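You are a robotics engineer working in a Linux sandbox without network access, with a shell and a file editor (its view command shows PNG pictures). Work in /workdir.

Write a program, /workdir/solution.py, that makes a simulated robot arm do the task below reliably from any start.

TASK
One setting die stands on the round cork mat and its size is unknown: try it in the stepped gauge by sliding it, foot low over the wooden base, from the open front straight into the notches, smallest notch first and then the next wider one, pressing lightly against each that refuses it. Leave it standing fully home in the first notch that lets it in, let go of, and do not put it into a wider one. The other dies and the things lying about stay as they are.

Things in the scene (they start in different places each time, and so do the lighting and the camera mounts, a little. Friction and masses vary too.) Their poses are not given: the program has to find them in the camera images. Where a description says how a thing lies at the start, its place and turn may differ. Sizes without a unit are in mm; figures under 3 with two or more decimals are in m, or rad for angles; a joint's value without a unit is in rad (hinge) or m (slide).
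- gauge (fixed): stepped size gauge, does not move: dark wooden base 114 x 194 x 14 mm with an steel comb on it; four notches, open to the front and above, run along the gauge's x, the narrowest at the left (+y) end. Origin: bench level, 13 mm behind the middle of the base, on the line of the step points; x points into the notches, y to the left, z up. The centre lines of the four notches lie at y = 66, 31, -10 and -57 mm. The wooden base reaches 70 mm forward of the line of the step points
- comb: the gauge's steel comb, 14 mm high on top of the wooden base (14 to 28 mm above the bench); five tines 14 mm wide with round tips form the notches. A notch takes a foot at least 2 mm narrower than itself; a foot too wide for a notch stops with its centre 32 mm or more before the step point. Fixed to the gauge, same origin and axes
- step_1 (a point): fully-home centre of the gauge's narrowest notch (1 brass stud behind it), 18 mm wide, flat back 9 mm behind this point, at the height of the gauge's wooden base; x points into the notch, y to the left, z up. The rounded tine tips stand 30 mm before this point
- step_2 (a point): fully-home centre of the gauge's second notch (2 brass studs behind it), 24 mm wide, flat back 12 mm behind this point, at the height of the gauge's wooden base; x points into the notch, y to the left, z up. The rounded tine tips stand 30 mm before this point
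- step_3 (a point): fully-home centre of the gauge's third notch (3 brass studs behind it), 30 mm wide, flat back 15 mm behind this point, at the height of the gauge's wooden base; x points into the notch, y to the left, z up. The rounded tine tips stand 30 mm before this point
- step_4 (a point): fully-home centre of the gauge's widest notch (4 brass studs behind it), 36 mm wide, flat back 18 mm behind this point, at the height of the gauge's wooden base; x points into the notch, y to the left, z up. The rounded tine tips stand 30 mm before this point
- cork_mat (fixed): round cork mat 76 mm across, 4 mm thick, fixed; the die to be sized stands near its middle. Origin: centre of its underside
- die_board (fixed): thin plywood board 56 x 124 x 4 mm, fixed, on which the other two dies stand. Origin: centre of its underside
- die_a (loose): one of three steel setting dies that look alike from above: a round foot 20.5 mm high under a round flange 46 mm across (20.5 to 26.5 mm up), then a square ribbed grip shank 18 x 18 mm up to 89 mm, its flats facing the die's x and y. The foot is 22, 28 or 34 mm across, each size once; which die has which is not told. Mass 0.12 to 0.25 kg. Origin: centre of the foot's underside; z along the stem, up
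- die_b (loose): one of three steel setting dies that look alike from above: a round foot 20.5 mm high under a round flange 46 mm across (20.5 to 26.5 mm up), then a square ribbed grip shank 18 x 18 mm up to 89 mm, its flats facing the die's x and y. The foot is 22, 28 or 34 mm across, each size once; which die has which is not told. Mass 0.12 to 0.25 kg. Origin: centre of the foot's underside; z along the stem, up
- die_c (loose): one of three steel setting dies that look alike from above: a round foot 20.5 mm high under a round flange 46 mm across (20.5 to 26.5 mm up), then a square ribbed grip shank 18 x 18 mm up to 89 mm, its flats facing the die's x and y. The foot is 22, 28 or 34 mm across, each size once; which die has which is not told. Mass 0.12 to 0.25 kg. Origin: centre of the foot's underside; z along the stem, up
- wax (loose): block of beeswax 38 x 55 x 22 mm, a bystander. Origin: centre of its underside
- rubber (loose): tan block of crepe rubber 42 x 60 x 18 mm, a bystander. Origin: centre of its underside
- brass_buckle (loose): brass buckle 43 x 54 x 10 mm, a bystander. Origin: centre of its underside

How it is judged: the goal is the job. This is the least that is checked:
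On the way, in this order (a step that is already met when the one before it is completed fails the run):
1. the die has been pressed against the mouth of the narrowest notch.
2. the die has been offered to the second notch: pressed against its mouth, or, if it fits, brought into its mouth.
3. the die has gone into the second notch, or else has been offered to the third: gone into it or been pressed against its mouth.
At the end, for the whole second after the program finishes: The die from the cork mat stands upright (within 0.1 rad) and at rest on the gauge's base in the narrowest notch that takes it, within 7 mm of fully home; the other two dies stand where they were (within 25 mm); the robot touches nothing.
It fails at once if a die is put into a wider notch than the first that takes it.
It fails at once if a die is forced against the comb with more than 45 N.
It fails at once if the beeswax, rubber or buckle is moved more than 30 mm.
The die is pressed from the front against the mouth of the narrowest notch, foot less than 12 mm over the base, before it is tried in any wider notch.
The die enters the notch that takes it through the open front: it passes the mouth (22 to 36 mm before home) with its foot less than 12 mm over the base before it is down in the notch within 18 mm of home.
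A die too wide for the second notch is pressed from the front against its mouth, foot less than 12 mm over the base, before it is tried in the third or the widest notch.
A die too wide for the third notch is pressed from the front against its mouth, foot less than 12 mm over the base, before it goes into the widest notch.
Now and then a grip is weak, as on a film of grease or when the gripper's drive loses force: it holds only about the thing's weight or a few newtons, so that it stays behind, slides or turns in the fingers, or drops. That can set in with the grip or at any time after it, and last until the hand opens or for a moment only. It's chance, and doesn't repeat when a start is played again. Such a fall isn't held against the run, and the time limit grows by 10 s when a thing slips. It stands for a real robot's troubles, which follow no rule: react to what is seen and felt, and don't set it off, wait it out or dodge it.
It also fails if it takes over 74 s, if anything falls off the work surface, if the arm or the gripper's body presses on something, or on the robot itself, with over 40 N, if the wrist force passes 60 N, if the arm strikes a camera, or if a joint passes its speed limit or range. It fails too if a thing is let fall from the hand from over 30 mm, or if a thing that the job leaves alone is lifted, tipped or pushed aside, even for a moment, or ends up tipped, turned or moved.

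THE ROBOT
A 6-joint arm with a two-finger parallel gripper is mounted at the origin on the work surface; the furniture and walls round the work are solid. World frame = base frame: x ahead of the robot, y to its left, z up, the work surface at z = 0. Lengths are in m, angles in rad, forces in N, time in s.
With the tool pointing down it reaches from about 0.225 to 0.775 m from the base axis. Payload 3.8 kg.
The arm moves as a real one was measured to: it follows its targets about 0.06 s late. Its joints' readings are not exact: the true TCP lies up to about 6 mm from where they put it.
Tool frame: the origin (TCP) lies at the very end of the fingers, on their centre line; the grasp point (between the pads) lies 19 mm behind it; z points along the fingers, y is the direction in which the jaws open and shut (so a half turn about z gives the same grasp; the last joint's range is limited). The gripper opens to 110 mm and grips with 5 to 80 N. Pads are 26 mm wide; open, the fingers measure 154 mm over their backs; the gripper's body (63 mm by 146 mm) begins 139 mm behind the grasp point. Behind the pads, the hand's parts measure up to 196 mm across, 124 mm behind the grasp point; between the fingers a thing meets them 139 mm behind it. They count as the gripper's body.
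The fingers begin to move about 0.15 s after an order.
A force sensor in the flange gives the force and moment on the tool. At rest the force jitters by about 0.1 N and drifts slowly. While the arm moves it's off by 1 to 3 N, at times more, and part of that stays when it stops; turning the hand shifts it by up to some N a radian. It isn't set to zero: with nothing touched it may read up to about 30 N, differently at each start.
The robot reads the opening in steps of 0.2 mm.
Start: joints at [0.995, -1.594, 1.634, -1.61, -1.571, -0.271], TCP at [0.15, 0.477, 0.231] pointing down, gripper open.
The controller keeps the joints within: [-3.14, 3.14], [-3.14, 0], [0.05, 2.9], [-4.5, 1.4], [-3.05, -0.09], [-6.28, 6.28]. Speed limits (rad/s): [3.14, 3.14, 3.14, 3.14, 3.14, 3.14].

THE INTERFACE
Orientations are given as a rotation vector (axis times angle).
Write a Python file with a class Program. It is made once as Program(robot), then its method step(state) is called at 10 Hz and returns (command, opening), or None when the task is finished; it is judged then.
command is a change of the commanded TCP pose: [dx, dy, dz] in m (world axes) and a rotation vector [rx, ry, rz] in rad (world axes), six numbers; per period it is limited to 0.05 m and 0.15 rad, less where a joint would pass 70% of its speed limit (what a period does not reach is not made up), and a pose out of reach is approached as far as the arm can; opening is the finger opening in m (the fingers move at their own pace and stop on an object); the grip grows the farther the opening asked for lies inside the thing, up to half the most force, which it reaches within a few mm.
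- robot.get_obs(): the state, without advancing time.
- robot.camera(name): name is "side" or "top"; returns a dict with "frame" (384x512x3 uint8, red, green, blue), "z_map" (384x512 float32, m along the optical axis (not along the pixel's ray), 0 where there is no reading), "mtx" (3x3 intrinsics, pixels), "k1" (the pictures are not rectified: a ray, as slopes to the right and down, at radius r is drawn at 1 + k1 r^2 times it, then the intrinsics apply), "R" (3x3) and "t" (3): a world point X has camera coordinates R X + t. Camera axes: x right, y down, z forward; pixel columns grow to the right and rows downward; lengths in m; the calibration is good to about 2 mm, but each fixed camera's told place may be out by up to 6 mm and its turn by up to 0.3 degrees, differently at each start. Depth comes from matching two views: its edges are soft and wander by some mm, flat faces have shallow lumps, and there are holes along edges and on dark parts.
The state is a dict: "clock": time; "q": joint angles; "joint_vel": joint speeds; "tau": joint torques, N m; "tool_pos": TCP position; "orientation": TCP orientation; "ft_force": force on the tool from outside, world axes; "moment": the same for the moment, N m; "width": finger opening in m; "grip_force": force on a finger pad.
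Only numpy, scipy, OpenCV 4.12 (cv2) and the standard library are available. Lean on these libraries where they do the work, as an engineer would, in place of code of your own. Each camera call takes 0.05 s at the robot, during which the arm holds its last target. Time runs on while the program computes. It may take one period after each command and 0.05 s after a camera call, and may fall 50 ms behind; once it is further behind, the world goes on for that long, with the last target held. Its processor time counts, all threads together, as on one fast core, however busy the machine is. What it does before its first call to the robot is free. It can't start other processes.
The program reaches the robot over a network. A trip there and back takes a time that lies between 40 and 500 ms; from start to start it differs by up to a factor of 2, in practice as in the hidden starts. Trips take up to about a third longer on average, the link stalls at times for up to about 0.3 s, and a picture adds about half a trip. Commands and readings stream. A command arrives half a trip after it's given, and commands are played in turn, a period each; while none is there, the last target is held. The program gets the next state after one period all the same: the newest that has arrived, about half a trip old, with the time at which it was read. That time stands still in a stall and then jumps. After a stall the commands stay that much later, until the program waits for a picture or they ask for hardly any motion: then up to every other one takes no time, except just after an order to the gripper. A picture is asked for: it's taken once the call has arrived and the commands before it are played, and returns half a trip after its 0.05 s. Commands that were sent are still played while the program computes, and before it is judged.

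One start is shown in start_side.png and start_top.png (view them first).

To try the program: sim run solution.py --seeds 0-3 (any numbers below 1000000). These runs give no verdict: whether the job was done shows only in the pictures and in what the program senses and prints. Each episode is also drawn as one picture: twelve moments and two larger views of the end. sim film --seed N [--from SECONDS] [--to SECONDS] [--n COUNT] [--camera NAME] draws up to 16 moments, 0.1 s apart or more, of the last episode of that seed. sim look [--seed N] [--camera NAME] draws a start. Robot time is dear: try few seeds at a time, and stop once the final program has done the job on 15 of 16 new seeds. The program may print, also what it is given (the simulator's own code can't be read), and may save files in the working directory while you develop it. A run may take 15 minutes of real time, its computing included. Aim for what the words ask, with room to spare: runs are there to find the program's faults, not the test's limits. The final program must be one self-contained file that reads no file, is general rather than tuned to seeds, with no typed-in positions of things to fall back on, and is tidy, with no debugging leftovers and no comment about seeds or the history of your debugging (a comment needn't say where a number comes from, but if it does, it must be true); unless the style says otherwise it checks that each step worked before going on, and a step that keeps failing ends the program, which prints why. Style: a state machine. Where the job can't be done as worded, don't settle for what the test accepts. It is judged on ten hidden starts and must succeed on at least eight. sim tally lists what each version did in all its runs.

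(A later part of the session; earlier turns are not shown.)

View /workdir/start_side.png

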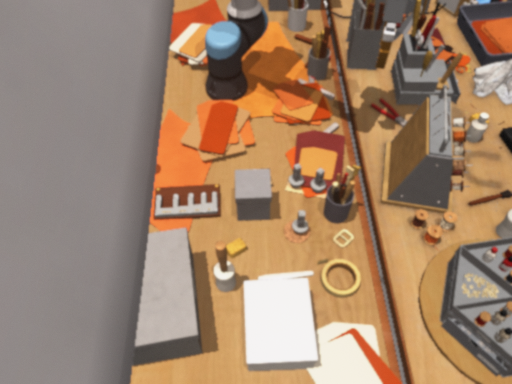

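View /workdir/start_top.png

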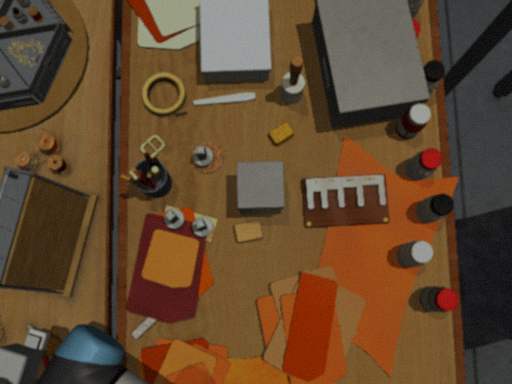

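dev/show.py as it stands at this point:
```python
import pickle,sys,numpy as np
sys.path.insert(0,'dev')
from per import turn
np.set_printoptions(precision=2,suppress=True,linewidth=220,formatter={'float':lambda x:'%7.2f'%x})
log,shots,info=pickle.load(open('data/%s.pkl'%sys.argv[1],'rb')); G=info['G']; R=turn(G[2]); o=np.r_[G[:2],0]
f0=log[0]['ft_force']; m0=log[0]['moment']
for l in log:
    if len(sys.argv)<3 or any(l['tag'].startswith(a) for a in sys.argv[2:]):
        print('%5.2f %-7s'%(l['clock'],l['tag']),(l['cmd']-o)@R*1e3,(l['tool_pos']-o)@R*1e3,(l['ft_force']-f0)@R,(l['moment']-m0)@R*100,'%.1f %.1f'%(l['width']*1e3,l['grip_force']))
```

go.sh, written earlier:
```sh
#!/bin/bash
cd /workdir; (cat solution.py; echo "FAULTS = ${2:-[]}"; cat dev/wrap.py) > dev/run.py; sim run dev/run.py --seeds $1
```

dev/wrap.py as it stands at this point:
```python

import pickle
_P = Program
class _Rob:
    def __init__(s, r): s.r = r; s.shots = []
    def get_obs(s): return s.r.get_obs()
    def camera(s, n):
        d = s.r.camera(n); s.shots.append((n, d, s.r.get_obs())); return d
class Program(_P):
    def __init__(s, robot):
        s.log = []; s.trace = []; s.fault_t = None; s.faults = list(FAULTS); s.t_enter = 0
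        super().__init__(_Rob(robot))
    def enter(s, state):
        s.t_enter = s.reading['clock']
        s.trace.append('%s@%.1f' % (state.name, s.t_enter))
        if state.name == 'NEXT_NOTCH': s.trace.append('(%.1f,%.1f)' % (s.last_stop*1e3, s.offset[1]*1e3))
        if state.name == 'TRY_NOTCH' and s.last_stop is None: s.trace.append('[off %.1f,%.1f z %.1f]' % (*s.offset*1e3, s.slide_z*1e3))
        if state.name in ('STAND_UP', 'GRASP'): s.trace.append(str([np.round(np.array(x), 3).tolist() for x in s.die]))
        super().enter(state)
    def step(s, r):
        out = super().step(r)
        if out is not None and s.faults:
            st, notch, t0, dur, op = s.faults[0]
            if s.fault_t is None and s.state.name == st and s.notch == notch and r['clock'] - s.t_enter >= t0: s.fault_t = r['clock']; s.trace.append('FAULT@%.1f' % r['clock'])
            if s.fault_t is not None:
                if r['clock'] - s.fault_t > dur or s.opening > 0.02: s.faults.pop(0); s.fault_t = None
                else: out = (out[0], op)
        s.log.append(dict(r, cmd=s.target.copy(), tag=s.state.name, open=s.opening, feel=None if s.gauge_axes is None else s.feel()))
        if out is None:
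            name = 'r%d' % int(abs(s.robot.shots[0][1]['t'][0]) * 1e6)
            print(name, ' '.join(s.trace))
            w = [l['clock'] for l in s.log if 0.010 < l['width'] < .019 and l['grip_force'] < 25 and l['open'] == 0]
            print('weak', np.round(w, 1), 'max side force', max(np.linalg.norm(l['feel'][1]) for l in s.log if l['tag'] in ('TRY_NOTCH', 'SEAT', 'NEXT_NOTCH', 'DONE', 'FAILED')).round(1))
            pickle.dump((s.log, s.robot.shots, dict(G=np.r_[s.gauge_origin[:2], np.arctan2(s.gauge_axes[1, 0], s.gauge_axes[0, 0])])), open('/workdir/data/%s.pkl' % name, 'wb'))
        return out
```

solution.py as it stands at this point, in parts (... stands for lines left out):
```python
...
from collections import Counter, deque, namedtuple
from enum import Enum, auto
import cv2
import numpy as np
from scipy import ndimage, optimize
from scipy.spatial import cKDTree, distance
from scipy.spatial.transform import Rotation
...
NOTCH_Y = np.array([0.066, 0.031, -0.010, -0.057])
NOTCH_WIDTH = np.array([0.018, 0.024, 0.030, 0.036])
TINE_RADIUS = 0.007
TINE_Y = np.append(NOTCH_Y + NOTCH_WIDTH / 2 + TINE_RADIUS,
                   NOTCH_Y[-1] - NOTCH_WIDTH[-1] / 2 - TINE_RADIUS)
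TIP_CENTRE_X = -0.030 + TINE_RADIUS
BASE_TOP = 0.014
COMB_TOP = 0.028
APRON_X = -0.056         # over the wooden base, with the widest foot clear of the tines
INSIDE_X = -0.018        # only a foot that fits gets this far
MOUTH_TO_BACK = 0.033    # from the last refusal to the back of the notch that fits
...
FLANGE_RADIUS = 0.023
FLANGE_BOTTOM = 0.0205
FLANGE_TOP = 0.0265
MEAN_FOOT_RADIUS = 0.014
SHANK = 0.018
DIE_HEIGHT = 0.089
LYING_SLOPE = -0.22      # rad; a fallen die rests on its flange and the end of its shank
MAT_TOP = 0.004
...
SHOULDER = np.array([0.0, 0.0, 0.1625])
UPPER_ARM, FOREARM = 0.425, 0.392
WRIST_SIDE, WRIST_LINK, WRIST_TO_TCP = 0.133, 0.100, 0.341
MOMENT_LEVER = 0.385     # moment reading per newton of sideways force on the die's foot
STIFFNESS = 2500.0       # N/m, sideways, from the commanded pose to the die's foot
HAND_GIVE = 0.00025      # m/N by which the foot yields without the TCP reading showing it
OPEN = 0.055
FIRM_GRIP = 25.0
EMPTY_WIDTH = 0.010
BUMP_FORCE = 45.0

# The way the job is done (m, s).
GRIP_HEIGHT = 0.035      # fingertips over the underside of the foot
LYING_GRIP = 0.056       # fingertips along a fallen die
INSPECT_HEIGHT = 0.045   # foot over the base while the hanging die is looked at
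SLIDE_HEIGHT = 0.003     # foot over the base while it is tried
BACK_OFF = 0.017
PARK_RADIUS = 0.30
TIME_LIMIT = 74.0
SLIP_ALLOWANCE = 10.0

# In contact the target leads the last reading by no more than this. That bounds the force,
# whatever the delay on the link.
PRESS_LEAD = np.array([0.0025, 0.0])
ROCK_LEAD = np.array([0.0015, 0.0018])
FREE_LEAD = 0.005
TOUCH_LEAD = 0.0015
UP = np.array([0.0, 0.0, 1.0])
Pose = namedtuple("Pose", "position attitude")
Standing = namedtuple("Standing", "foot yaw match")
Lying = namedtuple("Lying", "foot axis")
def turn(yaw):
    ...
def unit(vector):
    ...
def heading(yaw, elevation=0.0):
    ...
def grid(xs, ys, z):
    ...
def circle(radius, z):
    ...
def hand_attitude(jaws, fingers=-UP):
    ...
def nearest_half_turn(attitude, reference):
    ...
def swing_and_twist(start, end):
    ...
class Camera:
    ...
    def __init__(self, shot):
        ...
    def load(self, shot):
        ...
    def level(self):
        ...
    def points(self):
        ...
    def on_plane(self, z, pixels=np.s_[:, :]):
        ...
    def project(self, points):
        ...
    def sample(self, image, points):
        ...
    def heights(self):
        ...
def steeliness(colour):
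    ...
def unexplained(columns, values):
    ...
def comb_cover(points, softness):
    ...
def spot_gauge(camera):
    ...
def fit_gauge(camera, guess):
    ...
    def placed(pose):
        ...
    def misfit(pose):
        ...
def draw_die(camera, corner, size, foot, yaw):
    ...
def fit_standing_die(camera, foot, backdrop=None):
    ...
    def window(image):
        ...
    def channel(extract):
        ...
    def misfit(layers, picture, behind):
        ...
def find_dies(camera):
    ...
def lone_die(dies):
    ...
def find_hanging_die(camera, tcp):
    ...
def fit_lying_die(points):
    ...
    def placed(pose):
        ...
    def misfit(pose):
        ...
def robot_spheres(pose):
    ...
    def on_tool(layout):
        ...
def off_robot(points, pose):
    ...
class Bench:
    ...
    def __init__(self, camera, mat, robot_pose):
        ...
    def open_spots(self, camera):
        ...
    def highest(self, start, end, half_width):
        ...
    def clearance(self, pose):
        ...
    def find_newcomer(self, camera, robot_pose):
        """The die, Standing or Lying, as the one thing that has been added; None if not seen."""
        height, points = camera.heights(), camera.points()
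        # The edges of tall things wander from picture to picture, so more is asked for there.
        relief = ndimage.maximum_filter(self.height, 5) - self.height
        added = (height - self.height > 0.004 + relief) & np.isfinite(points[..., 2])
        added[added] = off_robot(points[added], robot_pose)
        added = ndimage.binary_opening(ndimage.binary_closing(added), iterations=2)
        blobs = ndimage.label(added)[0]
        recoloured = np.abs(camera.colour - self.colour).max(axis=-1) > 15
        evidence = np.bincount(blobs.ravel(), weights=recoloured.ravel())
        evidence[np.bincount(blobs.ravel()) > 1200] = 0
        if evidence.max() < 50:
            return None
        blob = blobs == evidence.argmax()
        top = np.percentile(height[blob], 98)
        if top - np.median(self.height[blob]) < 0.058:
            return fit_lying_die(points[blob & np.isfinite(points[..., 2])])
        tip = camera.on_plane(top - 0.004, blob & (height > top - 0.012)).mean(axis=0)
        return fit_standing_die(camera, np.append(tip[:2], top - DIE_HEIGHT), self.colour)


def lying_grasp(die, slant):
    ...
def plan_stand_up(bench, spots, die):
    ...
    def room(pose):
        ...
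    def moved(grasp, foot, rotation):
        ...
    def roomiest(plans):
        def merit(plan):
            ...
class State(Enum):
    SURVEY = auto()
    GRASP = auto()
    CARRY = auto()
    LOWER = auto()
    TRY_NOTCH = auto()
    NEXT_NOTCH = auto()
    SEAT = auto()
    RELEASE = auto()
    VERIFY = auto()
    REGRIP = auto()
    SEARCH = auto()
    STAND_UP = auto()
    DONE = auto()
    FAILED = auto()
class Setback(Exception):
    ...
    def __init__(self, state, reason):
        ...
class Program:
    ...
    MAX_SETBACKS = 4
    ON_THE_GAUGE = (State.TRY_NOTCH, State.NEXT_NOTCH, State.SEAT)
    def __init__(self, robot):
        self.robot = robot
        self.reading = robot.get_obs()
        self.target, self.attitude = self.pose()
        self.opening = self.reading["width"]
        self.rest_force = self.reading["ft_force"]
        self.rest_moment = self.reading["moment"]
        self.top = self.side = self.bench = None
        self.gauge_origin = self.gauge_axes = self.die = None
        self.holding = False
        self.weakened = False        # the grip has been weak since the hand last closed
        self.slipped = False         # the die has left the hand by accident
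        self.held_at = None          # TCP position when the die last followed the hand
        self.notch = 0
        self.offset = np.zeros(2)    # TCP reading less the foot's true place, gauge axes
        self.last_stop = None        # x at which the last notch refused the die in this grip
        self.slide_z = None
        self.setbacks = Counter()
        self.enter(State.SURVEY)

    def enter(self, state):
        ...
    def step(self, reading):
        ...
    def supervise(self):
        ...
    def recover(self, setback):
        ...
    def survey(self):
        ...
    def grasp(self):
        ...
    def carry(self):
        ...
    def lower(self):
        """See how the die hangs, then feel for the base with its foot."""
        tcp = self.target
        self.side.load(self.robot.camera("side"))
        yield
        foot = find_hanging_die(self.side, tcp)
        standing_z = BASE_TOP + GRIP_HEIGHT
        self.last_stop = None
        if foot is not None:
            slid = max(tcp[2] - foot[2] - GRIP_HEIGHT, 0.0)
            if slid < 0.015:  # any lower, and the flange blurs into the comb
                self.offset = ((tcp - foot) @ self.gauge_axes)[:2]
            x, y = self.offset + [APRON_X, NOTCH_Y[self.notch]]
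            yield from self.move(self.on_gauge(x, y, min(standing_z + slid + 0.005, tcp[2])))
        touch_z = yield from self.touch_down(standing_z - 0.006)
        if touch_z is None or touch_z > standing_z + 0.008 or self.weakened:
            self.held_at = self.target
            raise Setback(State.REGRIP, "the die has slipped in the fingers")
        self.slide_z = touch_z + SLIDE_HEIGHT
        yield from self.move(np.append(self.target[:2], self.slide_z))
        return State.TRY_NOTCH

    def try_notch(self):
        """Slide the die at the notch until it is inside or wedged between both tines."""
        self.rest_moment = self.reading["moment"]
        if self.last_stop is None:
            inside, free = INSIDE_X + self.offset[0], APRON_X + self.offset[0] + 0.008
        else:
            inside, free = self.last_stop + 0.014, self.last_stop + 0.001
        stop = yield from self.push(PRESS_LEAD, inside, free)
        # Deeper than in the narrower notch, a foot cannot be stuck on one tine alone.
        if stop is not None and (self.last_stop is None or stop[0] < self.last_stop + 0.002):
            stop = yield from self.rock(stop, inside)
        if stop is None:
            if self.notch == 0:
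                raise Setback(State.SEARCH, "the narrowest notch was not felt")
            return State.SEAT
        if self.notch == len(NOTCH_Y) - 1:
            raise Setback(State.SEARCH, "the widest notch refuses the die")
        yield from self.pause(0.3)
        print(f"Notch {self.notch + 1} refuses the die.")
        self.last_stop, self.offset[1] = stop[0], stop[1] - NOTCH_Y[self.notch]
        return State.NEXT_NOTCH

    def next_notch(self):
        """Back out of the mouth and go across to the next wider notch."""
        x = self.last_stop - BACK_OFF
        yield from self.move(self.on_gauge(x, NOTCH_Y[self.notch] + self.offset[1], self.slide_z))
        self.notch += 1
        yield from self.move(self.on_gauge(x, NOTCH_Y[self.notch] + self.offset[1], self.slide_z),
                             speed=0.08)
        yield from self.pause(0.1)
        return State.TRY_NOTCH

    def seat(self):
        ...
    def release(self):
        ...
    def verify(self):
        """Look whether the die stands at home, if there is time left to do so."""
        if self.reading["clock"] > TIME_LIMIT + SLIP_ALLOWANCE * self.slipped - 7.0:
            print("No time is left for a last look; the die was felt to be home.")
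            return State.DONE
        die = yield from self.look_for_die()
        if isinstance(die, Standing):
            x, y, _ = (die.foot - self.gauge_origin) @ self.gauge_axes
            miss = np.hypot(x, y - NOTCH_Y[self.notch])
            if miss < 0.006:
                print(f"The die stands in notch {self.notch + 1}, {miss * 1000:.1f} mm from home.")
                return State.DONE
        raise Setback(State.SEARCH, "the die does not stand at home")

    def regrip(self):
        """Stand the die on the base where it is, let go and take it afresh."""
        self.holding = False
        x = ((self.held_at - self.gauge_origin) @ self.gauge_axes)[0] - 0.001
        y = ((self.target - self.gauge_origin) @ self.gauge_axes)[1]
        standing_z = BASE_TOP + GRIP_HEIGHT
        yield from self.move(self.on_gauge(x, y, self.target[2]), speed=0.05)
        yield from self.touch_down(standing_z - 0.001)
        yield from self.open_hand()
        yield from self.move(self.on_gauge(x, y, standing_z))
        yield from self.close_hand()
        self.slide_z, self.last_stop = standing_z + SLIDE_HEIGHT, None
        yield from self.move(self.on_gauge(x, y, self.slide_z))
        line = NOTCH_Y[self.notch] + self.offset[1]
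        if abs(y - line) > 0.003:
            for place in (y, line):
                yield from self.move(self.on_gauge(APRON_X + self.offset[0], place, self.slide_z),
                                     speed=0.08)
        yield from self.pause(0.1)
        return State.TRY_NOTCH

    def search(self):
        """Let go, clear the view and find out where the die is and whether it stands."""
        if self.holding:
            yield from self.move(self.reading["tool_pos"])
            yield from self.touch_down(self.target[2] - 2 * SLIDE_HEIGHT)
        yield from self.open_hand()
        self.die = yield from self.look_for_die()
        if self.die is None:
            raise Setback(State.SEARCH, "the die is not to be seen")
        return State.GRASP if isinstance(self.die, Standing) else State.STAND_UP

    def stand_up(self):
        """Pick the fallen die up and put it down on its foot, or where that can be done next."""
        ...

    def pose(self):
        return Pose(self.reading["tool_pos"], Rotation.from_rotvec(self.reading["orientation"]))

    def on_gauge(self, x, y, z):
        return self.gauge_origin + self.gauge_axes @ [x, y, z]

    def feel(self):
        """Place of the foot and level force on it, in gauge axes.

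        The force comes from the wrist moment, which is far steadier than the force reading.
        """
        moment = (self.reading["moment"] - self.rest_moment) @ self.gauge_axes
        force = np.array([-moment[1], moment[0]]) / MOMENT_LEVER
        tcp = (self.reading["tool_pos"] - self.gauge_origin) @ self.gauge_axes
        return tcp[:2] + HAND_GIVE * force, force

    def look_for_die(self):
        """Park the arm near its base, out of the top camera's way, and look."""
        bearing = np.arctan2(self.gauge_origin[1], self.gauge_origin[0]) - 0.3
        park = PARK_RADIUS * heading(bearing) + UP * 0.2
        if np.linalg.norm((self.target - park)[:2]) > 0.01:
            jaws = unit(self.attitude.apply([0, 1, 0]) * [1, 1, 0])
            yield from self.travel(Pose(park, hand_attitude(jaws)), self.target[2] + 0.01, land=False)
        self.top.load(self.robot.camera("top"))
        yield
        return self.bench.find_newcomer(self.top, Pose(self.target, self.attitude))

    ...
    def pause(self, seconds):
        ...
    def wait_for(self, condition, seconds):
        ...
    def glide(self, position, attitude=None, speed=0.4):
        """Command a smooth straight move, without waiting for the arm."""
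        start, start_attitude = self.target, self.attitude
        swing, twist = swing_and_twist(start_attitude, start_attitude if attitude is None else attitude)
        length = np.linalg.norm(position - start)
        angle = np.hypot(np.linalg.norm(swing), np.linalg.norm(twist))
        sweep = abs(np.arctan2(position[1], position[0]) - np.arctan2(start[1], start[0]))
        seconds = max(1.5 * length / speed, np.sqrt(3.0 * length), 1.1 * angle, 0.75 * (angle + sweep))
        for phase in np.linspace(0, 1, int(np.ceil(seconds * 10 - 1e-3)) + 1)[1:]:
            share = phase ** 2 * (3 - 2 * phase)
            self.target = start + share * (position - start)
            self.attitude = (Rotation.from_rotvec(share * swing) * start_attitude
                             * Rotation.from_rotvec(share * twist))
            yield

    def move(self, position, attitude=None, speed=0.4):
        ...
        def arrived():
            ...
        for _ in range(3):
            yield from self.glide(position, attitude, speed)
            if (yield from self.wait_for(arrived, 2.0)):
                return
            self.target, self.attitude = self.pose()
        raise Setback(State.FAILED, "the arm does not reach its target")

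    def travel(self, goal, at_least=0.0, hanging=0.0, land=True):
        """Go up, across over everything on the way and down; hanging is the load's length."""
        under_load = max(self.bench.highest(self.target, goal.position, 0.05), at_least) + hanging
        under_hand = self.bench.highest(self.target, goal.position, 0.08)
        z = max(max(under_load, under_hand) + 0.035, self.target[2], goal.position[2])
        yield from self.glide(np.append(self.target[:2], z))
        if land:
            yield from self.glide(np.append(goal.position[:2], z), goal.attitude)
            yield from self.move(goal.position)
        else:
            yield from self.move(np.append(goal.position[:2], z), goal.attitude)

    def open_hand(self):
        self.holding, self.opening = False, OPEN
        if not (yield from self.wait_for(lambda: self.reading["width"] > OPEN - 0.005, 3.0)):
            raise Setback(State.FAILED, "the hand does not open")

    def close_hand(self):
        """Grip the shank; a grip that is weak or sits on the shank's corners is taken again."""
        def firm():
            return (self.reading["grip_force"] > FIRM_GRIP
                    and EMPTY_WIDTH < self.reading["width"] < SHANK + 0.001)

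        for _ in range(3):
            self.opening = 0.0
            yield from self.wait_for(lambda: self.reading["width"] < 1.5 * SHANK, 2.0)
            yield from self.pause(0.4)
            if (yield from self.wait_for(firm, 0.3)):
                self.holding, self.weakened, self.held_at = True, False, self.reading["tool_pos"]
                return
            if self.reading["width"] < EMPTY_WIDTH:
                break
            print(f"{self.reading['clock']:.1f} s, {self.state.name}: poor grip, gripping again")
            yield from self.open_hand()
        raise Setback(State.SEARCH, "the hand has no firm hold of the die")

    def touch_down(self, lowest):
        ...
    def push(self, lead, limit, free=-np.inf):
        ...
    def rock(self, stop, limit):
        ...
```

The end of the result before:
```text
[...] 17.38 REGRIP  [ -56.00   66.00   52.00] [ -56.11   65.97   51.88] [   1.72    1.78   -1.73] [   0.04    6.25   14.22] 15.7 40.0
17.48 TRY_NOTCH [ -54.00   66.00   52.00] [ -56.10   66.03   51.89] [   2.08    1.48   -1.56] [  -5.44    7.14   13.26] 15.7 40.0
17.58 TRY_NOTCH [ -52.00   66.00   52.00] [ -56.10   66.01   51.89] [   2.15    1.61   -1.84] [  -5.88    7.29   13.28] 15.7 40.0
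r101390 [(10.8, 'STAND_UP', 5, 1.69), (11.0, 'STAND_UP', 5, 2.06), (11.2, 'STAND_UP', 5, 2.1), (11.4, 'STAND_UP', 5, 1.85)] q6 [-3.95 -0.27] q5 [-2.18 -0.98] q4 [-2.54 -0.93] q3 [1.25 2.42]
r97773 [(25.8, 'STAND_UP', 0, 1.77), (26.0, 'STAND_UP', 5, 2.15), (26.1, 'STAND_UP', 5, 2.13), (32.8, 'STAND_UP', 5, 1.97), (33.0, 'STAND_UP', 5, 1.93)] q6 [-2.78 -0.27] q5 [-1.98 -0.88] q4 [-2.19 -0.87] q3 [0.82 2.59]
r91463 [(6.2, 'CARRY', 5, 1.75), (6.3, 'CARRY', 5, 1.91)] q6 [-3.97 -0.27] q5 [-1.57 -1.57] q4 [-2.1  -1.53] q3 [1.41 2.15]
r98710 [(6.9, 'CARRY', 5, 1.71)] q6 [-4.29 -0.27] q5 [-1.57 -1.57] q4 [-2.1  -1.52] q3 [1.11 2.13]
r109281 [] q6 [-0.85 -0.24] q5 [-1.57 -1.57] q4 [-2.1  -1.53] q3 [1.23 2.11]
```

```bash
cd /workdir; python3 - <<'E'
import pickle,numpy as np,glob
np.set_printoptions(precision=2,suppress=True,linewidth=200)
for f in sorted(glob.glob('data/r*.pkl')):
    log=pickle.load(open(f,'rb'))[0]
    g=[(round(l['clock'],1),round(l['grip_force'],1)) for l in log if 25<l['grip_force']<39]
    mx=[round(l['grip_force'],1) for l in log if l['grip_force']>41]
    seg=[];prev=None;cur=[]
    for l in log:
        if l['tag']=='TRY_NOTCH':
            if prev!='TRY_NOTCH': cur=[]; seg.append(cur)
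            if l['feel'][0][0]<(seg and cur and cur[0][0] or 1)+.008: cur.append([l['feel'][0][0],-l['feel'][1][0]])
        prev=l['tag']
    print(f,g[:6],len(g),mx[:3],'free resist median',[round(float(np.median([c[1] for c in s])),2) for s in seg],'w',set(round(l['width']*1e3,1) for l in log if l['tag']=='SEAT'))
E
python3 - <<'E'
s=open('/workdir/solution.py').read()
def rep(a,b):
    global s
    assert s.count(a)==1,a
    s=s.replace(a,b)
rep("FIRM_GRIP = 25.0\nEMPTY_WIDTH = 0.010\n","FIRM_GRIP = 35.0         # a sound grip reads 40 N\nEMPTY_WIDTH = 0.010\nASKEW_WIDTH = 0.0225     # any wider, and the shank is held by opposite corners\n")
rep("""< self.reading["width"] < SHANK + 0.001)""","""< self.reading["width"] < ASKEW_WIDTH)""")
rep('''"""Grip the shank; a grip that is weak or sits on the shank's corners is taken again."""''','''"""Grip the shank; a grip that is weak or too wide is taken again."""''')
rep("""        angle = np.hypot(np.linalg.norm(swing), np.linalg.norm(twist))
""","""        angle = 1.3 * np.linalg.norm(swing) + np.linalg.norm(twist)
""")
rep("0.75 * (angle + sweep)","0.85 * (angle + sweep)")
a=s.index("    def travel("); b=s.index("    def open_hand")
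s=s[:a]+'''    def cross_over(self, goal, at_least=0.0, hanging=0.0):
        """Go up and across to above the goal, over everything; hanging is the load's length."""
        under_load = max(self.bench.highest(self.target, goal.position, 0.05), at_least) + hanging
        under_hand = self.bench.highest(self.target, goal.position, 0.08)
        z = max(max(under_load, under_hand) + 0.035, self.target[2], goal.position[2])
        yield from self.glide(np.append(self.target[:2], z))
        yield from self.move(np.append(goal.position[:2], z), goal.attitude)

    def travel(self, goal, at_least=0.0, hanging=0.0):
        yield from self.cross_over(goal, at_least, hanging)
        yield from self.move(goal.position)

'''+s[b:]
rep("""            jaws = unit(self.attitude.apply([0, 1, 0]) * [1, 1, 0])
            yield from self.travel(Pose(park, hand_attitude(jaws)), self.target[2] + 0.01, land=False)
""","""            jaws = unit(self.attitude.apply([0, 1, 0]) * [1, 1, 0])
            last_joint = self.reading["q"][5]
            unwind = Rotation.from_rotvec(UP * (np.clip(last_joint, -2.0, 2.0) - last_joint))
            yield from self.cross_over(Pose(park, hand_attitude(jaws) * unwind))
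""")
rep("park = PARK_RADIUS * heading(bearing) + UP * 0.2","park = PARK_RADIUS * heading(bearing) + UP * PARK_HEIGHT")
rep("PARK_RADIUS = 0.30\n","PARK_RADIUS, PARK_HEIGHT = 0.30, 0.25\n")
rep("""        die = yield from self.look_for_die()
        if isinstance(die, Standing):
            x, y, _ = (die.foot - self.gauge_origin) @ self.gauge_axes
            miss = np.hypot(x, y - NOTCH_Y[self.notch])
            if miss < 0.006:
                print(f"The die stands in notch {self.notch + 1}, {miss * 1000:.1f} mm from home.")
                return State.DONE
""","""        home = self.on_gauge(0.0, NOTCH_Y[self.notch], BASE_TOP)
        for _ in range(2):
            die = yield from self.look_for_die()
            miss = np.linalg.norm((die.foot - home)[:2]) if isinstance(die, Standing) else np.inf
            if miss < 0.006:
                print(f"The die stands in notch {self.notch + 1}, {miss * 1000:.1f} mm from home.")
                return State.DONE
""")
rep("touch_z > standing_z + 0.008","touch_z > standing_z + 0.005")
rep("np.append(tip[:2], top - DIE_HEIGHT), self.colour)","np.append(tip[:2], max(top + 0.002 - DIE_HEIGHT, 0.0)),\n                                self.colour)")
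rep("""        self.rest_moment = self.reading["moment"]
        if self.last_stop is None:""","""        yield from self.tare()
        if self.last_stop is None:""")
rep("""                             speed=0.08)
        yield from self.pause(0.1)
        return State.TRY_NOTCH""","""                             speed=0.08)
        return State.TRY_NOTCH""")
rep("""                                     speed=0.08)
        yield from self.pause(0.1)
""","""                                     speed=0.08)
""")
rep("""    def feel(self):""","""    def tare(self):
        moments = []
        for _ in range(3):
            yield
            moments.append(self.reading["moment"])
        self.rest_moment = np.median(moments, axis=0)

    def feel(self):""")
open('/workdir/solution.py','w').write(s)
w=open('/workdir/dev/wrap.py').read()
w=w.replace("        out = super().step(r)\n","        if s.fault_t is not None and HIDE or (HIDE and s.holding): r = dict(r, grip_force=40.0)\n        out = super().step(r)\n")
w=w.replace("        super().enter(state)","        if state.name == 'GRASP': s.die = s.die._replace(yaw=s.die.yaw + YAWERR)\n        super().enter(state)")
w=w.replace("l['grip_force'] < 25","l['grip_force'] < 35").replace("print('weak', np.round(w, 1),","print('weak', np.round(w[:1] + w[-1:], 1), len(w), 'widths', sorted(set(round(float(l['width'])*1e3) for l in s.log if l['tag'] == 'TRY_NOTCH')),")
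open('/workdir/dev/wrap.py','w').write(w)
E
sed -i 's/echo "FAULTS = ${2:-\[\]}"/echo "FAULTS = ${2:-[]}; HIDE = ${3:-0}; YAWERR = ${4:-0}"/' dev/go.sh
dev/go.sh 12,13 "[]" 0 0.3;  dev/go.sh 14 "[('TRY_NOTCH',0,0.5,30,0.0177),('NEXT_NOTCH',0,0.0,30,0.0177),('SEAT',1,0.0,30,0.0177)]" 1; dev/go.sh 15 "[('TRY_NOTCH',1,0.5,30,0.0177),('NEXT_NOTCH',1,0.5,30,0.0177)]" 1
```

```text
data/r100297.pkl [] 0 [] free resist median [0.07, 0.0, -0.01, 0.03] w {15.9}
data/r100978.pkl [(4.6, 26.9)] 1 [41.2] free resist median [0.18, 0.12] w {16.2}
data/r101390.pkl [] 0 [] free resist median [0.14, 0.0] w {15.9}
data/r105368.pkl [(5.3, 26.2)] 1 [] free resist median [-0.01, 0.09, 0.09] w {15.7}
data/r109281.pkl [] 0 [] free resist median [0.02, -0.0, -0.01, -0.0] w {15.9}
data/r72978.pkl [(4.7, 38.8), (4.8, 38.8), (4.9, 38.8), (5.0, 38.8), (5.1, 38.8), (5.2, 38.8)] 27 [] free resist median [] w set()
data/r78450.pkl [] 0 [] free resist median [0.02, 0.0, -0.0] w {15.9}
data/r88012.pkl [(16.9, 30.9), (17.0, 30.8), (17.1, 30.8), (17.2, 30.8), (17.3, 30.8), (17.4, 30.8)] 22 [] free resist median [-0.03, 0.04, 0.0] w {15.7}
data/r91463.pkl [(4.8, 34.8), (4.8, 34.8), (5.0, 34.8), (5.1, 34.8), (5.2, 34.8), (5.3, 34.8)] 21 [41.9] free resist median [-0.02, 0.0, -0.0] w {15.7}
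data/r97773.pkl [] 0 [41.8] free resist median [-0.0, 0.0, 0.0] w {15.9}
data/r98710.pkl [] 0 [] free resist median [0.04, 0.01, -0.01] w {15.9}
seed 12: ran (30.69 s, 0.58 s of it while the program computed)
  peaks (forces smoothed over 0.04 s; joint_speed as a share of its limit): {'wrist_N': 12.68, 'joint_speed': 0.3}
  printed:
    Notch 1 refuses the die.
    Notch 2 refuses the die.
    Notch 3 takes the die.
    The die stands in notch 3, 1.4 mm from home.
    r76130 SURVEY@0.0 GRASP@0.0 [[0.654, 0.164, 0.004], 1.361, 0.973] CARRY@5.9 LOWER@9.2 TRY_NOTCH@11.5 [off 6.0,-6.3 z 52.5] NEXT_NOTCH@15.6 (-30.7,-5.6) TRY_NOTCH@17.1 NEXT_NOTCH@19.5 (-26.3,-5.5) TRY_NOTCH@21.2 SEAT@23.9 RELEASE@25.7 VERIFY@27.2 DONE@29.3
    weak [] max side force 6.7
seed 13: ran (35.19 s, 0.74 s of it while the program computed)
  peaks (forces smoothed over 0.04 s; joint_speed as a share of its limit): {'wrist_N': 17.15, 'joint_speed': 0.59}
  printed:
    Notch 1 refuses the die.
    Notch 2 refuses the die.
    Notch 3 refuses the die.
    Notch 4 takes the die.
    The die stands in notch 4, 1.5 mm from home.
    r111430 SURVEY@0.0 GRASP@0.0 [[0.557, 0.192, 0.004], 0.314, 0.973] CARRY@5.5 LOWER@8.5 TRY_NOTCH@11.6 [off -5.2,-4.2 z 51.9] NEXT_NOTCH@15.0 (-47.4,-4.4) TRY_NOTCH@16.6 NEXT_NOTCH@18.7 (-44.4,-4.5) TRY_NOTCH@20.4 NEXT_NOTCH@23.1 (-39.7,-4.4) TRY_NOTCH@25.0 SEAT@27.9 RELEASE@30.0 VERIFY@31.5 DONE@33.8
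    weak [] max side force 8.1
seed 12 drawn, picture: /workdir/pics/film_28_12.png
seed 13 drawn, picture: /workdir/pics/film_28_13.png
2 run
seed 14: ran (47.55 s, 0.66 s of it while the program computed)
  peaks (forces smoothed over 0.04 s; joint_speed as a share of its limit): {'wrist_N': 14.95, 'joint_speed': 0.28}
  printed:
    12.0 s, TRY_NOTCH: the grip went weak
    18.8 s, TRY_NOTCH: the die gives way in the fingers
    Notch 1 refuses the die.
    24.5 s, NEXT_NOTCH: the grip went weak
    Notch 1 refuses the die.
    35.7 s, SEAT: the grip went weak
    Notch 2 takes the die.
    The die stands in notch 2, 3.0 mm from home.
    r111144 SURVEY@0.0 GRASP@0.0 [[0.605, 0.199, 0.004], 1.466, 0.966] CARRY@5.4 LOWER@8.5 TRY_NOTCH@11.1 [off 5.1,-5.8 z 52.4] FAULT@11.6 REGRIP@12.0 TRY_NOTCH@15.3 [off 5.1,-5.8 z 52.0] REGRIP@18.8 TRY_NOTCH@21.8 [off 5.1,-5.8 z 52.0] NEXT_NOTCH@24.1 (-18.0,-4.9) FAULT@24.1 REGRIP@24.5 TRY_NOTCH@28.2 [off 5.1,-4.9 z 52.0] NEXT_NOTCH@30.4 (-17.5,-5.0) TRY_NOTCH@32.1 SEAT@35.3 FAULT@35.3 REGRIP@35.7 TRY_NOTCH@39.1 [off 5.1,-5.0 z 52.0] SEAT@39.1 RELEASE@42.2 VERIFY@43.7 DONE@46.1
    weak [12.  12.1 12.2 12.3 12.4 12.5 12.6 12.7 12.8 12.9 13.  13.1 13.2 24.5
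     24.6 24.7 24.8 24.9 25.  25.1 25.2 25.3 25.4 25.5 25.6 25.7 25.8 25.9
     26.  26.1 35.7 35.8 35.9 36.  36.1 36.2 36.3 36.4 36.5 36.6 36.7 36.8
     36.9 37. ] max side force 6.1
seed 14 drawn, picture: /workdir/pics/film_29_14.png
1 run
seed 15: ran (35.48 s, 0.6 s of it while the program computed)
  peaks (forces smoothed over 0.04 s; joint_speed as a share of its limit): {'wrist_N': 16.03, 'joint_speed': 0.58}
  printed:
    Notch 1 refuses the die.
    16.4 s, TRY_NOTCH: the grip went weak
    19.3 s, REGRIP: poor grip, gripping again
    Notch 2 refuses the die.
    Notch 3 takes the die.
    The die stands in notch 3, 1.1 mm from home.
    r105074 SURVEY@0.0 GRASP@0.1 [[0.638, 0.261, 0.004], 0.105, 0.884] CARRY@5.0 LOWER@8.3 TRY_NOTCH@10.9 [off -6.1,-7.7 z 52.3] NEXT_NOTCH@14.1 (-46.6,-7.1) TRY_NOTCH@15.6 FAULT@16.1 REGRIP@16.4 TRY_NOTCH@21.0 [off -6.1,-7.1 z 52.0] NEXT_NOTCH@24.0 (-42.7,-6.7) TRY_NOTCH@25.6 SEAT@28.3 RELEASE@30.4 VERIFY@31.9 DONE@34.1
    weak [16.4 16.5 16.6 16.7 16.8 16.9 17.  17.1 17.2 17.3 17.4 18.8 18.9 19.
     19.1 19.2] max side force 7.1
seed 15 drawn, picture: /workdir/pics/film_30_15.png
1 run
Traceback (most recent call last):
  File "<stdin>", line 56, in <module>
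  File "<stdin>", line 4, in rep
AssertionError:                              speed=0.08)
        yield from self.pause(0.1)
        return State.TRY_NOTCH
```

```bash
cd /workdir; python3 dev/show.py r111144 TRY REGRIP | awk '($1>11.3 && $1<22.0)' | cut -c1-150
```

```text
11.38 TRY_NOTCH [ -44.58   60.15   52.38] [ -49.57   60.24   52.22] [  -0.74    0.92   -2.91] [   6.42   -1.43    4.03] 16.4 39.5
11.47 TRY_NOTCH [ -42.72   60.15   52.38] [ -47.72   60.23   52.21] [  -0.40    0.54   -2.97] [   5.40   -3.25    4.16] 16.4 39.5
11.58 TRY_NOTCH [ -41.38   60.15   52.38] [ -46.38   60.23   52.19] [  -0.30    0.84   -2.37] [   5.08   -1.37    4.13] 16.4 39.5
11.68 TRY_NOTCH [ -40.37   60.15   52.38] [ -45.24   60.23   52.19] [  -0.33    0.69   -2.49] [   5.85   -2.83    4.38] 16.4 39.5
11.78 TRY_NOTCH [ -40.37   60.15   52.38] [ -43.52   60.24   52.20] [  -0.72   -0.13   -2.92] [   6.13   -2.66    3.64] 16.4 39.5
11.88 TRY_NOTCH [ -39.49   60.15   52.38] [ -42.00   60.23   52.19] [  -0.43    1.40   -2.65] [   4.29   -2.98    2.87] 16.4 39.5
11.97 REGRIP  [ -41.24   60.15   52.38] [ -40.95   60.23   52.20] [  -0.15    0.89   -3.06] [   5.54   -2.38    3.75] 17.4 9.0
12.08 REGRIP  [ -43.00   60.15   52.38] [ -40.50   60.23   52.18] [  -0.83    0.56   -2.83] [   6.02   -0.54    3.79] 17.9 6.4
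12.17 REGRIP  [ -43.00   60.15   52.38] [ -40.03   60.24   52.19] [  -0.67    1.14   -2.77] [   4.59   -2.01    4.09] 17.9 6.3
12.28 REGRIP  [ -43.00   60.15   52.38] [ -40.74   60.19   52.19] [  -0.42    0.76   -2.69] [   4.74   -5.06    3.52] 17.9 6.3
12.38 REGRIP  [ -43.00   60.15   52.38] [ -42.65   60.23   52.18] [  -0.65    1.09   -2.33] [   3.84    3.24    3.73] 17.9 6.3
12.47 REGRIP  [ -43.00   60.15   51.78] [ -43.16   60.23   52.20] [   0.02    0.71   -2.24] [   4.39   -2.01    4.77] 17.9 6.3
12.58 REGRIP  [ -43.00   60.15   51.18] [ -43.14   60.22   52.21] [   0.27    0.74   -2.27] [   4.25   -2.89    5.90] 17.9 6.3
12.68 REGRIP  [ -43.00   60.15   50.71] [ -43.13   60.23   52.21] [   0.41    0.55   -2.28] [   5.07   -1.90    4.80] 17.9 6.3
12.78 REGRIP  [ -43.00   60.15   50.28] [ -43.12   60.23   51.78] [   0.43    1.45   -1.74] [   3.44   -3.31    5.72] 17.9 6.3
12.88 REGRIP  [ -43.00   60.15   49.72] [ -43.13   60.23   51.22] [   0.10    1.33   -1.92] [   2.82   -3.40    5.20] 17.9 6.3
12.98 REGRIP  [ -43.00   60.15   49.15] [ -43.14   60.23   50.65] [  -0.30    1.70   -1.62] [   3.04   -3.17    5.06] 17.9 6.3
13.07 REGRIP  [ -43.00   60.15   48.74] [ -43.14   60.23   50.24] [  -0.23    1.69   -2.47] [   3.91   -3.27    5.62] 17.9 6.3
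13.18 REGRIP  [ -43.00   60.15   48.20] [ -43.13   60.23   49.70] [   0.15    1.63   -2.06] [   3.86   -3.03    5.71] 17.9 6.3
13.28 REGRIP  [ -43.00   60.15   49.32] [ -43.00   60.14   49.32] [  -0.60    1.71    2.07] [   5.36    6.97    4.93] 17.9 6.3
13.37 REGRIP  [ -43.00   60.15   49.32] [ -42.83   60.03   49.13] [  -1.20    1.98    5.54] [  19.71   26.51    4.55] 17.9 6.3
13.48 REGRIP  [ -43.00   60.15   49.32] [ -42.60   59.91   48.89] [  -1.96    2.06   10.04] [  35.12   45.00    3.90] 17.9 6.3
13.57 REGRIP  [ -43.00   60.15   49.32] [ -42.78   60.00   49.31] [  -1.50    0.95    2.07] [  15.98   21.98    3.63] 17.9 6.3
13.68 REGRIP  [ -43.00   60.15   49.32] [ -42.94   60.11   49.40] [  -0.56    0.35    0.02] [   4.61   -2.75    3.23] 32.1 0.0
13.78 REGRIP  [ -43.00   60.15   49.00] [ -43.00   60.14   49.32] [  -0.19    0.68    0.12] [   5.09   -1.91    5.12] 52.4 0.0
13.88 REGRIP  [ -43.00   60.15   49.00] [ -43.00   60.13   49.31] [  -0.39    0.53   -0.01] [   5.34   -2.44    4.20] 54.6 0.0
13.98 REGRIP  [ -43.00   60.15   49.00] [ -43.01   60.14   49.30] [  -0.32    0.80    0.05] [   4.56   -1.67    5.00] 54.9 0.0
14.08 REGRIP  [ -43.00   60.15   49.00] [ -43.00   60.15   49.08] [   0.09    0.77   -0.26] [   4.50   -1.91    5.07] 54.9 0.0
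14.18 REGRIP  [ -43.00   60.15   49.00] [ -43.01   60.15   48.97] [   0.04    0.99   -0.34] [   5.00   -1.85    5.67] 54.9 0.0
14.28 REGRIP  [ -43.00   60.15   49.00] [ -43.00   60.13   48.99] [  -0.25    0.82   -0.49] [   5.00   -1.70    5.11] 38.0 0.0
14.38 REGRIP  [ -43.00   60.15   49.00] [ -43.00   60.15   48.99] [  -0.03    1.01   -0.20] [   7.78    3.94    4.61] 16.4 39.4
14.47 REGRIP  [ -43.00   60.15   49.00] [ -43.00   60.15   49.00] [   0.11    0.92   -0.25] [   9.29    2.00    5.01] 16.4 39.4
14.57 REGRIP  [ -43.00   60.15   49.00] [ -43.02   60.16   48.98] [   0.01    0.83   -0.52] [   9.53    1.64    4.40] 16.4 39.4
14.68 REGRIP  [ -43.00   60.15   49.00] [ -43.01   60.15   48.99] [   0.19    0.83   -0.32] [   8.71    1.70    5.17] 16.4 39.4
14.78 REGRIP  [ -43.00   60.15   52.00] [ -43.01   60.15   48.99] [   0.02    0.75   -0.40] [   8.34    1.74    5.41] 16.4 39.4
14.88 REGRIP  [ -43.00   60.15   52.00] [ -43.00   60.14   48.99] [   0.01    0.73   -0.08] [   9.10    1.21    4.07] 16.4 39.4
14.97 REGRIP  [ -43.00   60.15   52.00] [ -43.01   60.15   48.99] [   0.23    1.03   -0.14] [   9.98    1.09    5.70] 16.4 39.4
15.08 REGRIP  [ -43.00   60.15   52.00] [ -43.20   60.27   50.91] [   0.20   -0.15   -1.61] [   7.85    2.14    4.60] 16.4 39.4
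15.18 REGRIP  [ -43.00   60.15   52.00] [ -43.04   60.17   51.93] [   0.18    0.20   -2.24] [   5.37   -2.98    4.41] 16.4 39.4
15.28 TRY_NOTCH [ -41.00   60.15   52.00] [ -43.14   60.23   51.83] [  -0.02    0.45   -2.29] [   5.41   -3.00    4.94] 16.4 39.4
15.38 TRY_NOTCH [ -40.37   60.15   52.00] [ -43.14   60.23   51.82] [   0.10    0.32   -2.47] [   4.82   -2.06    5.10] 16.4 39.4
15.47 TRY_NOTCH [ -40.37   60.15   52.00] [ -43.14   60.23   51.82] [   0.01    0.64   -2.46] [   4.91   -2.70    4.78] 16.4 39.4
15.57 TRY_NOTCH [ -39.37   60.15   52.00] [ -41.87   60.25   51.83] [  -0.17    0.27   -1.86] [   3.71   -2.11    4.86] 16.4 39.4
15.68 TRY_NOTCH [ -38.21   60.15   52.00] [ -40.72   60.22   51.82] [  -0.50    0.38   -2.75] [   5.45   -4.49    3.54] 16.4 39.4
15.78 TRY_NOTCH [ -38.02   60.15   52.00] [ -40.50   60.23   51.81] [  -0.77    0.34   -2.28] [   5.33    0.39    4.25] 16.4 39.4
15.87 TRY_NOTCH [ -37.46   60.15   52.00] [ -39.96   60.23   51.82] [  -1.24    0.72   -2.54] [   4.67   -3.53    2.55] 16.4 39.4
15.98 TRY_NOTCH [ -36.14   60.15   52.00] [ -38.67   60.21   51.83] [  -0.62    1.19   -3.08] [   5.32   -7.70    4.48] 16.4 39.4
16.08 TRY_NOTCH [ -35.70   60.15   52.00] [ -38.20   60.22   51.81] [  -0.66    1.31   -2.79] [   5.11   -2.07    3.78] 16.4 39.4
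16.18 TRY_NOTCH [ -35.27   60.15   52.00] [ -37.75   60.23   51.82] [  -0.47    0.75   -2.54] [   3.94   -0.63    4.82] 16.4 39.4
16.28 TRY_NOTCH [ -34.12   60.15   52.00] [ -36.64   60.22   51.84] [  -0.16    0.63   -2.68] [   5.82   -6.92    4.11] 16.4 39.4
16.37 TRY_NOTCH [ -33.51   60.15   52.00] [ -36.02   60.22   51.82] [  -0.37    0.78   -2.88] [   6.09   -3.88    3.50] 16.4 39.4
16.48 TRY_NOTCH [ -33.04   60.15   52.00] [ -35.52   60.24   51.81] [  -0.61    0.05   -2.61] [   5.16    0.19    3.43] 16.4 39.4
16.58 TRY_NOTCH [ -32.07   60.15   52.00] [ -34.58   60.22   51.83] [  -0.63    0.92   -2.57] [   5.42   -5.21    3.81] 16.4 39.4
16.68 TRY_NOTCH [ -31.35   60.15   52.00] [ -33.86   60.22   51.82] [   0.07    0.83   -2.87] [   5.75   -3.31    4.86] 16.4 39.4
16.77 TRY_NOTCH [ -30.84   60.15   52.00] [ -33.35   60.23   51.81] [  -0.49    0.83   -2.03] [   4.53   -3.62    4.83] 16.4 39.4
16.88 TRY_NOTCH [ -30.06   60.15   52.00] [ -32.56   60.22   51.82] [  -0.78   -0.12   -1.89] [   5.57   -3.74    3.58] 15.4 40.0
16.98 TRY_NOTCH [ -29.18   60.15   52.00] [ -31.69   60.22   51.82] [  -0.09    0.62   -2.02] [   5.11   -4.02    4.71] 15.4 40.0
17.08 TRY_NOTCH [ -28.62   60.15   52.00] [ -31.12   60.23   51.81] [  -0.45    0.95   -2.50] [   4.08   -3.11    5.00] 15.4 40.0
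17.18 TRY_NOTCH [ -27.91   60.15   52.00] [ -30.42   60.24   51.81] [  -0.22    1.01   -2.12] [   3.75   -3.37    5.23] 15.4 40.0
17.27 TRY_NOTCH [ -27.14   60.15   52.00] [ -29.64   60.22   51.81] [  -0.84    1.71   -2.23] [   4.07   -2.85    3.28] 15.4 40.0
17.38 TRY_NOTCH [ -26.42   60.15   52.00] [ -28.91   60.22   51.82] [  -0.67    1.26   -2.31] [   7.13   -1.35    4.27] 15.4 40.0
17.48 TRY_NOTCH [ -26.09   60.51   52.00] [ -28.40   60.32   51.76] [  -1.36    2.00   -1.80] [  34.41   27.32    4.09] 15.4 40.0
17.58 TRY_NOTCH [ -25.42   60.71   52.00] [ -27.66   60.41   51.70] [  -1.75    1.76   -2.19] [  50.89   37.89    3.74] 15.4 40.0
17.68 TRY_NOTCH [ -24.69   60.77   52.00] [ -26.92   60.45   51.70] [  -1.83    2.57   -1.70] [  54.50   38.37    3.12] 15.4 40.0
17.77 TRY_NOTCH [ -24.24   60.87   52.00] [ -26.51   60.64   51.69] [  -1.84    2.24   -2.54] [  40.74   31.99    3.06] 15.4 40.0
17.88 TRY_NOTCH [ -23.70   61.21   52.00] [ -25.92   60.92   51.68] [  -2.70    2.11   -2.74] [  49.34   38.87    2.35] 15.4 40.0
17.98 TRY_NOTCH [ -23.03   61.32   52.00] [ -25.26   61.03   51.69] [  -1.97    1.96   -2.34] [  50.96   38.84    1.79] 15.4 40.0
18.07 TRY_NOTCH [ -22.49   61.42   52.00] [ -24.71   61.12   51.69] [  -1.66    1.38   -2.50] [  51.26   38.97    1.64] 15.4 40.0
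18.18 TRY_NOTCH [ -21.94   61.42   52.00] [ -24.16   61.29   51.71] [  -1.83    0.42   -2.47] [  12.62   40.85    2.78] 15.4 40.0
18.28 TRY_NOTCH [ -21.29   61.42   52.00] [ -23.51   61.35   51.76] [  -2.02    0.08   -2.20] [  -5.16   40.43    3.50] 15.4 40.0
18.38 TRY_NOTCH [ -20.70   61.26   52.00] [ -22.91   61.39   51.79] [  -1.57   -0.25   -2.72] [ -14.46   41.49    4.44] 15.4 40.0
18.47 TRY_NOTCH [ -20.26   61.27   52.00] [ -22.46   61.40   51.79] [  -1.33   -0.59   -2.21] [ -13.84   43.04    5.52] 15.4 40.0
18.58 TRY_NOTCH [ -19.55   61.29   52.00] [ -21.75   61.40   51.79] [  -1.29   -0.13   -2.35] [ -12.47   42.88    4.99] 15.4 40.0
18.68 TRY_NOTCH [ -18.99   61.29   52.00] [ -21.19   61.36   51.78] [  -1.88    0.42   -1.94] [   6.85   43.07    3.91] 15.4 40.0
18.77 REGRIP  [ -21.70   61.29   52.00] [ -20.70   61.34   51.77] [  -1.82    0.89   -1.79] [   6.93   43.24    4.65] 15.4 40.0
18.88 REGRIP  [ -21.70   61.29   52.00] [ -20.03   61.33   51.79] [  -1.60    0.24   -1.62] [   4.17   42.57    4.13] 15.4 40.0
18.98 REGRIP  [ -21.70   61.29   52.00] [ -19.45   61.33   51.78] [  -1.46    0.42   -1.72] [   4.06   30.89    3.62] 15.4 40.0
19.07 REGRIP  [ -21.70   61.29   52.00] [ -20.86   61.32   51.79] [   0.02    0.61   -3.12] [   4.41   -6.23    4.17] 15.4 40.0
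19.18 REGRIP  [ -21.70   61.29   51.40] [ -21.88   61.37   51.80] [  -0.11    0.39   -2.39] [   4.83   -2.83    5.32] 15.4 40.0
19.27 REGRIP  [ -21.70   61.29   50.80] [ -21.85   61.36   51.83] [   0.31    0.66   -2.57] [   6.06   -3.88    6.09] 15.4 40.0
19.38 REGRIP  [ -21.70   61.29   50.31] [ -21.85   61.35   51.81] [   0.31    0.77   -2.67] [   4.94   -2.50    5.85] 15.4 40.0
19.48 REGRIP  [ -21.70   61.29   49.95] [ -21.82   61.35   51.45] [   0.24    0.55   -2.18] [   4.20   -3.71    6.04] 15.4 40.0
19.57 REGRIP  [ -21.70   61.29   49.35] [ -21.84   61.36   50.83] [  -0.01    0.54   -2.67] [   4.96   -4.04    5.33] 15.4 40.0
19.68 REGRIP  [ -21.70   61.29   48.79] [ -21.84   61.36   50.29] [  -0.27    0.98   -1.47] [   6.61   -0.62    4.71] 15.4 40.0
19.78 REGRIP  [ -21.70   61.29   50.04] [ -21.71   61.34   50.04] [  -0.86    1.37    2.19] [  36.25   21.63    4.16] 15.4 40.0
19.88 REGRIP  [ -21.70   61.29   50.04] [ -21.50   61.28   49.74] [  -0.20    1.89    4.64] [  49.17    8.62    3.17] 15.4 40.0
19.98 REGRIP  [ -21.70   61.29   50.04] [ -21.40   61.28   49.33] [  -0.52    1.87    4.97] [  49.91    0.19    3.57] 15.4 40.0
20.08 REGRIP  [ -21.70   61.29   50.04] [ -21.69   61.33   49.71] [  -0.14    1.22   -2.05] [   4.66   -0.20    4.29] 15.4 40.0
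20.18 REGRIP  [ -21.70   61.29   50.04] [ -21.69   61.27   50.03] [  -0.59    0.96    0.08] [   3.60   -3.22    4.54] 32.6 0.0
20.28 REGRIP  [ -21.70   61.29   49.00] [ -21.70   61.27   50.04] [  -0.41    0.97   -0.02] [   4.85   -2.85    4.70] 52.2 0.0
20.38 REGRIP  [ -21.70   61.29   49.00] [ -21.71   61.28   50.03] [  -0.55    0.73   -0.05] [   5.49   -2.72    3.12] 54.6 0.0
20.48 REGRIP  [ -21.70   61.29   49.00] [ -21.70   61.28   50.03] [  -0.61    0.77   -0.07] [   4.71   -1.74    4.14] 54.9 0.0
20.57 REGRIP  [ -21.70   61.29   49.00] [ -21.67   61.26   49.40] [   0.08    0.74    0.32] [   3.38   -3.11    5.45] 54.9 0.0
20.68 REGRIP  [ -21.70   61.29   49.00] [ -21.73   61.29   48.96] [   0.05    0.92   -0.20] [   3.90   -2.36    5.07] 54.9 0.0
20.78 REGRIP  [ -21.70   61.29   49.00] [ -21.70   61.27   48.99] [  -0.44    1.05   -0.10] [   3.94   -2.17    5.12] 38.0 0.0
20.88 REGRIP  [ -21.70   61.29   49.00] [ -21.75   61.29   48.97] [  -0.38    1.30    0.23] [   8.58   10.22    5.25] 14.5 40.0
20.97 REGRIP  [ -21.70   61.29   49.00] [ -21.75   61.28   48.98] [  -0.68    1.39    0.19] [   6.76   12.62    5.71] 14.5 40.0
21.08 REGRIP  [ -21.70   61.29   49.00] [ -21.75   61.28   48.97] [  -0.53    1.19    0.20] [   7.07   12.80    5.15] 14.5 40.0
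21.18 REGRIP  [ -21.70   61.29   49.00] [ -21.75   61.29   48.96] [  -0.59    1.31    0.12] [   7.46   12.42    4.91] 14.5 40.0
21.28 REGRIP  [ -21.70   61.29   52.00] [ -21.75   61.28   48.97] [  -0.69    1.21    0.16] [   7.35   12.79    5.58] 14.5 40.0
21.38 REGRIP  [ -21.70   61.29   52.00] [ -21.75   61.28   48.98] [  -0.48    0.97    0.21] [   6.83   11.47    5.09] 14.5 40.0
21.48 REGRIP  [ -21.70   61.29   52.00] [ -21.75   61.28   48.98] [  -0.66    1.17   -0.15] [   6.41   10.01    5.46] 14.5 40.0
21.58 REGRIP  [ -21.70   61.29   52.00] [ -21.92   61.39   50.88] [  -0.04    1.32   -3.08] [   7.13    0.15    5.89] 14.5 40.0
21.68 REGRIP  [ -21.70   61.29   52.00] [ -21.73   61.30   51.92] [   0.36    1.20   -2.73] [   4.09   -4.75    5.89] 14.5 40.0
21.77 TRY_NOTCH [ -19.70   61.29   52.00] [ -21.84   61.36   51.84] [   0.50    0.97   -2.49] [   5.60   -4.07    5.19] 14.5 40.0
21.88 TRY_NOTCH [ -19.33   61.29   52.00] [ -21.83   61.36   51.83] [   0.24    0.90   -2.43] [   4.31   -4.50    6.02] 14.5 40.0
21.98 TRY_NOTCH [ -19.34   61.29   52.00] [ -21.84   61.36   51.81] [   0.39    0.80   -2.32] [   5.16   -4.42    5.50] 14.5 40.0
```

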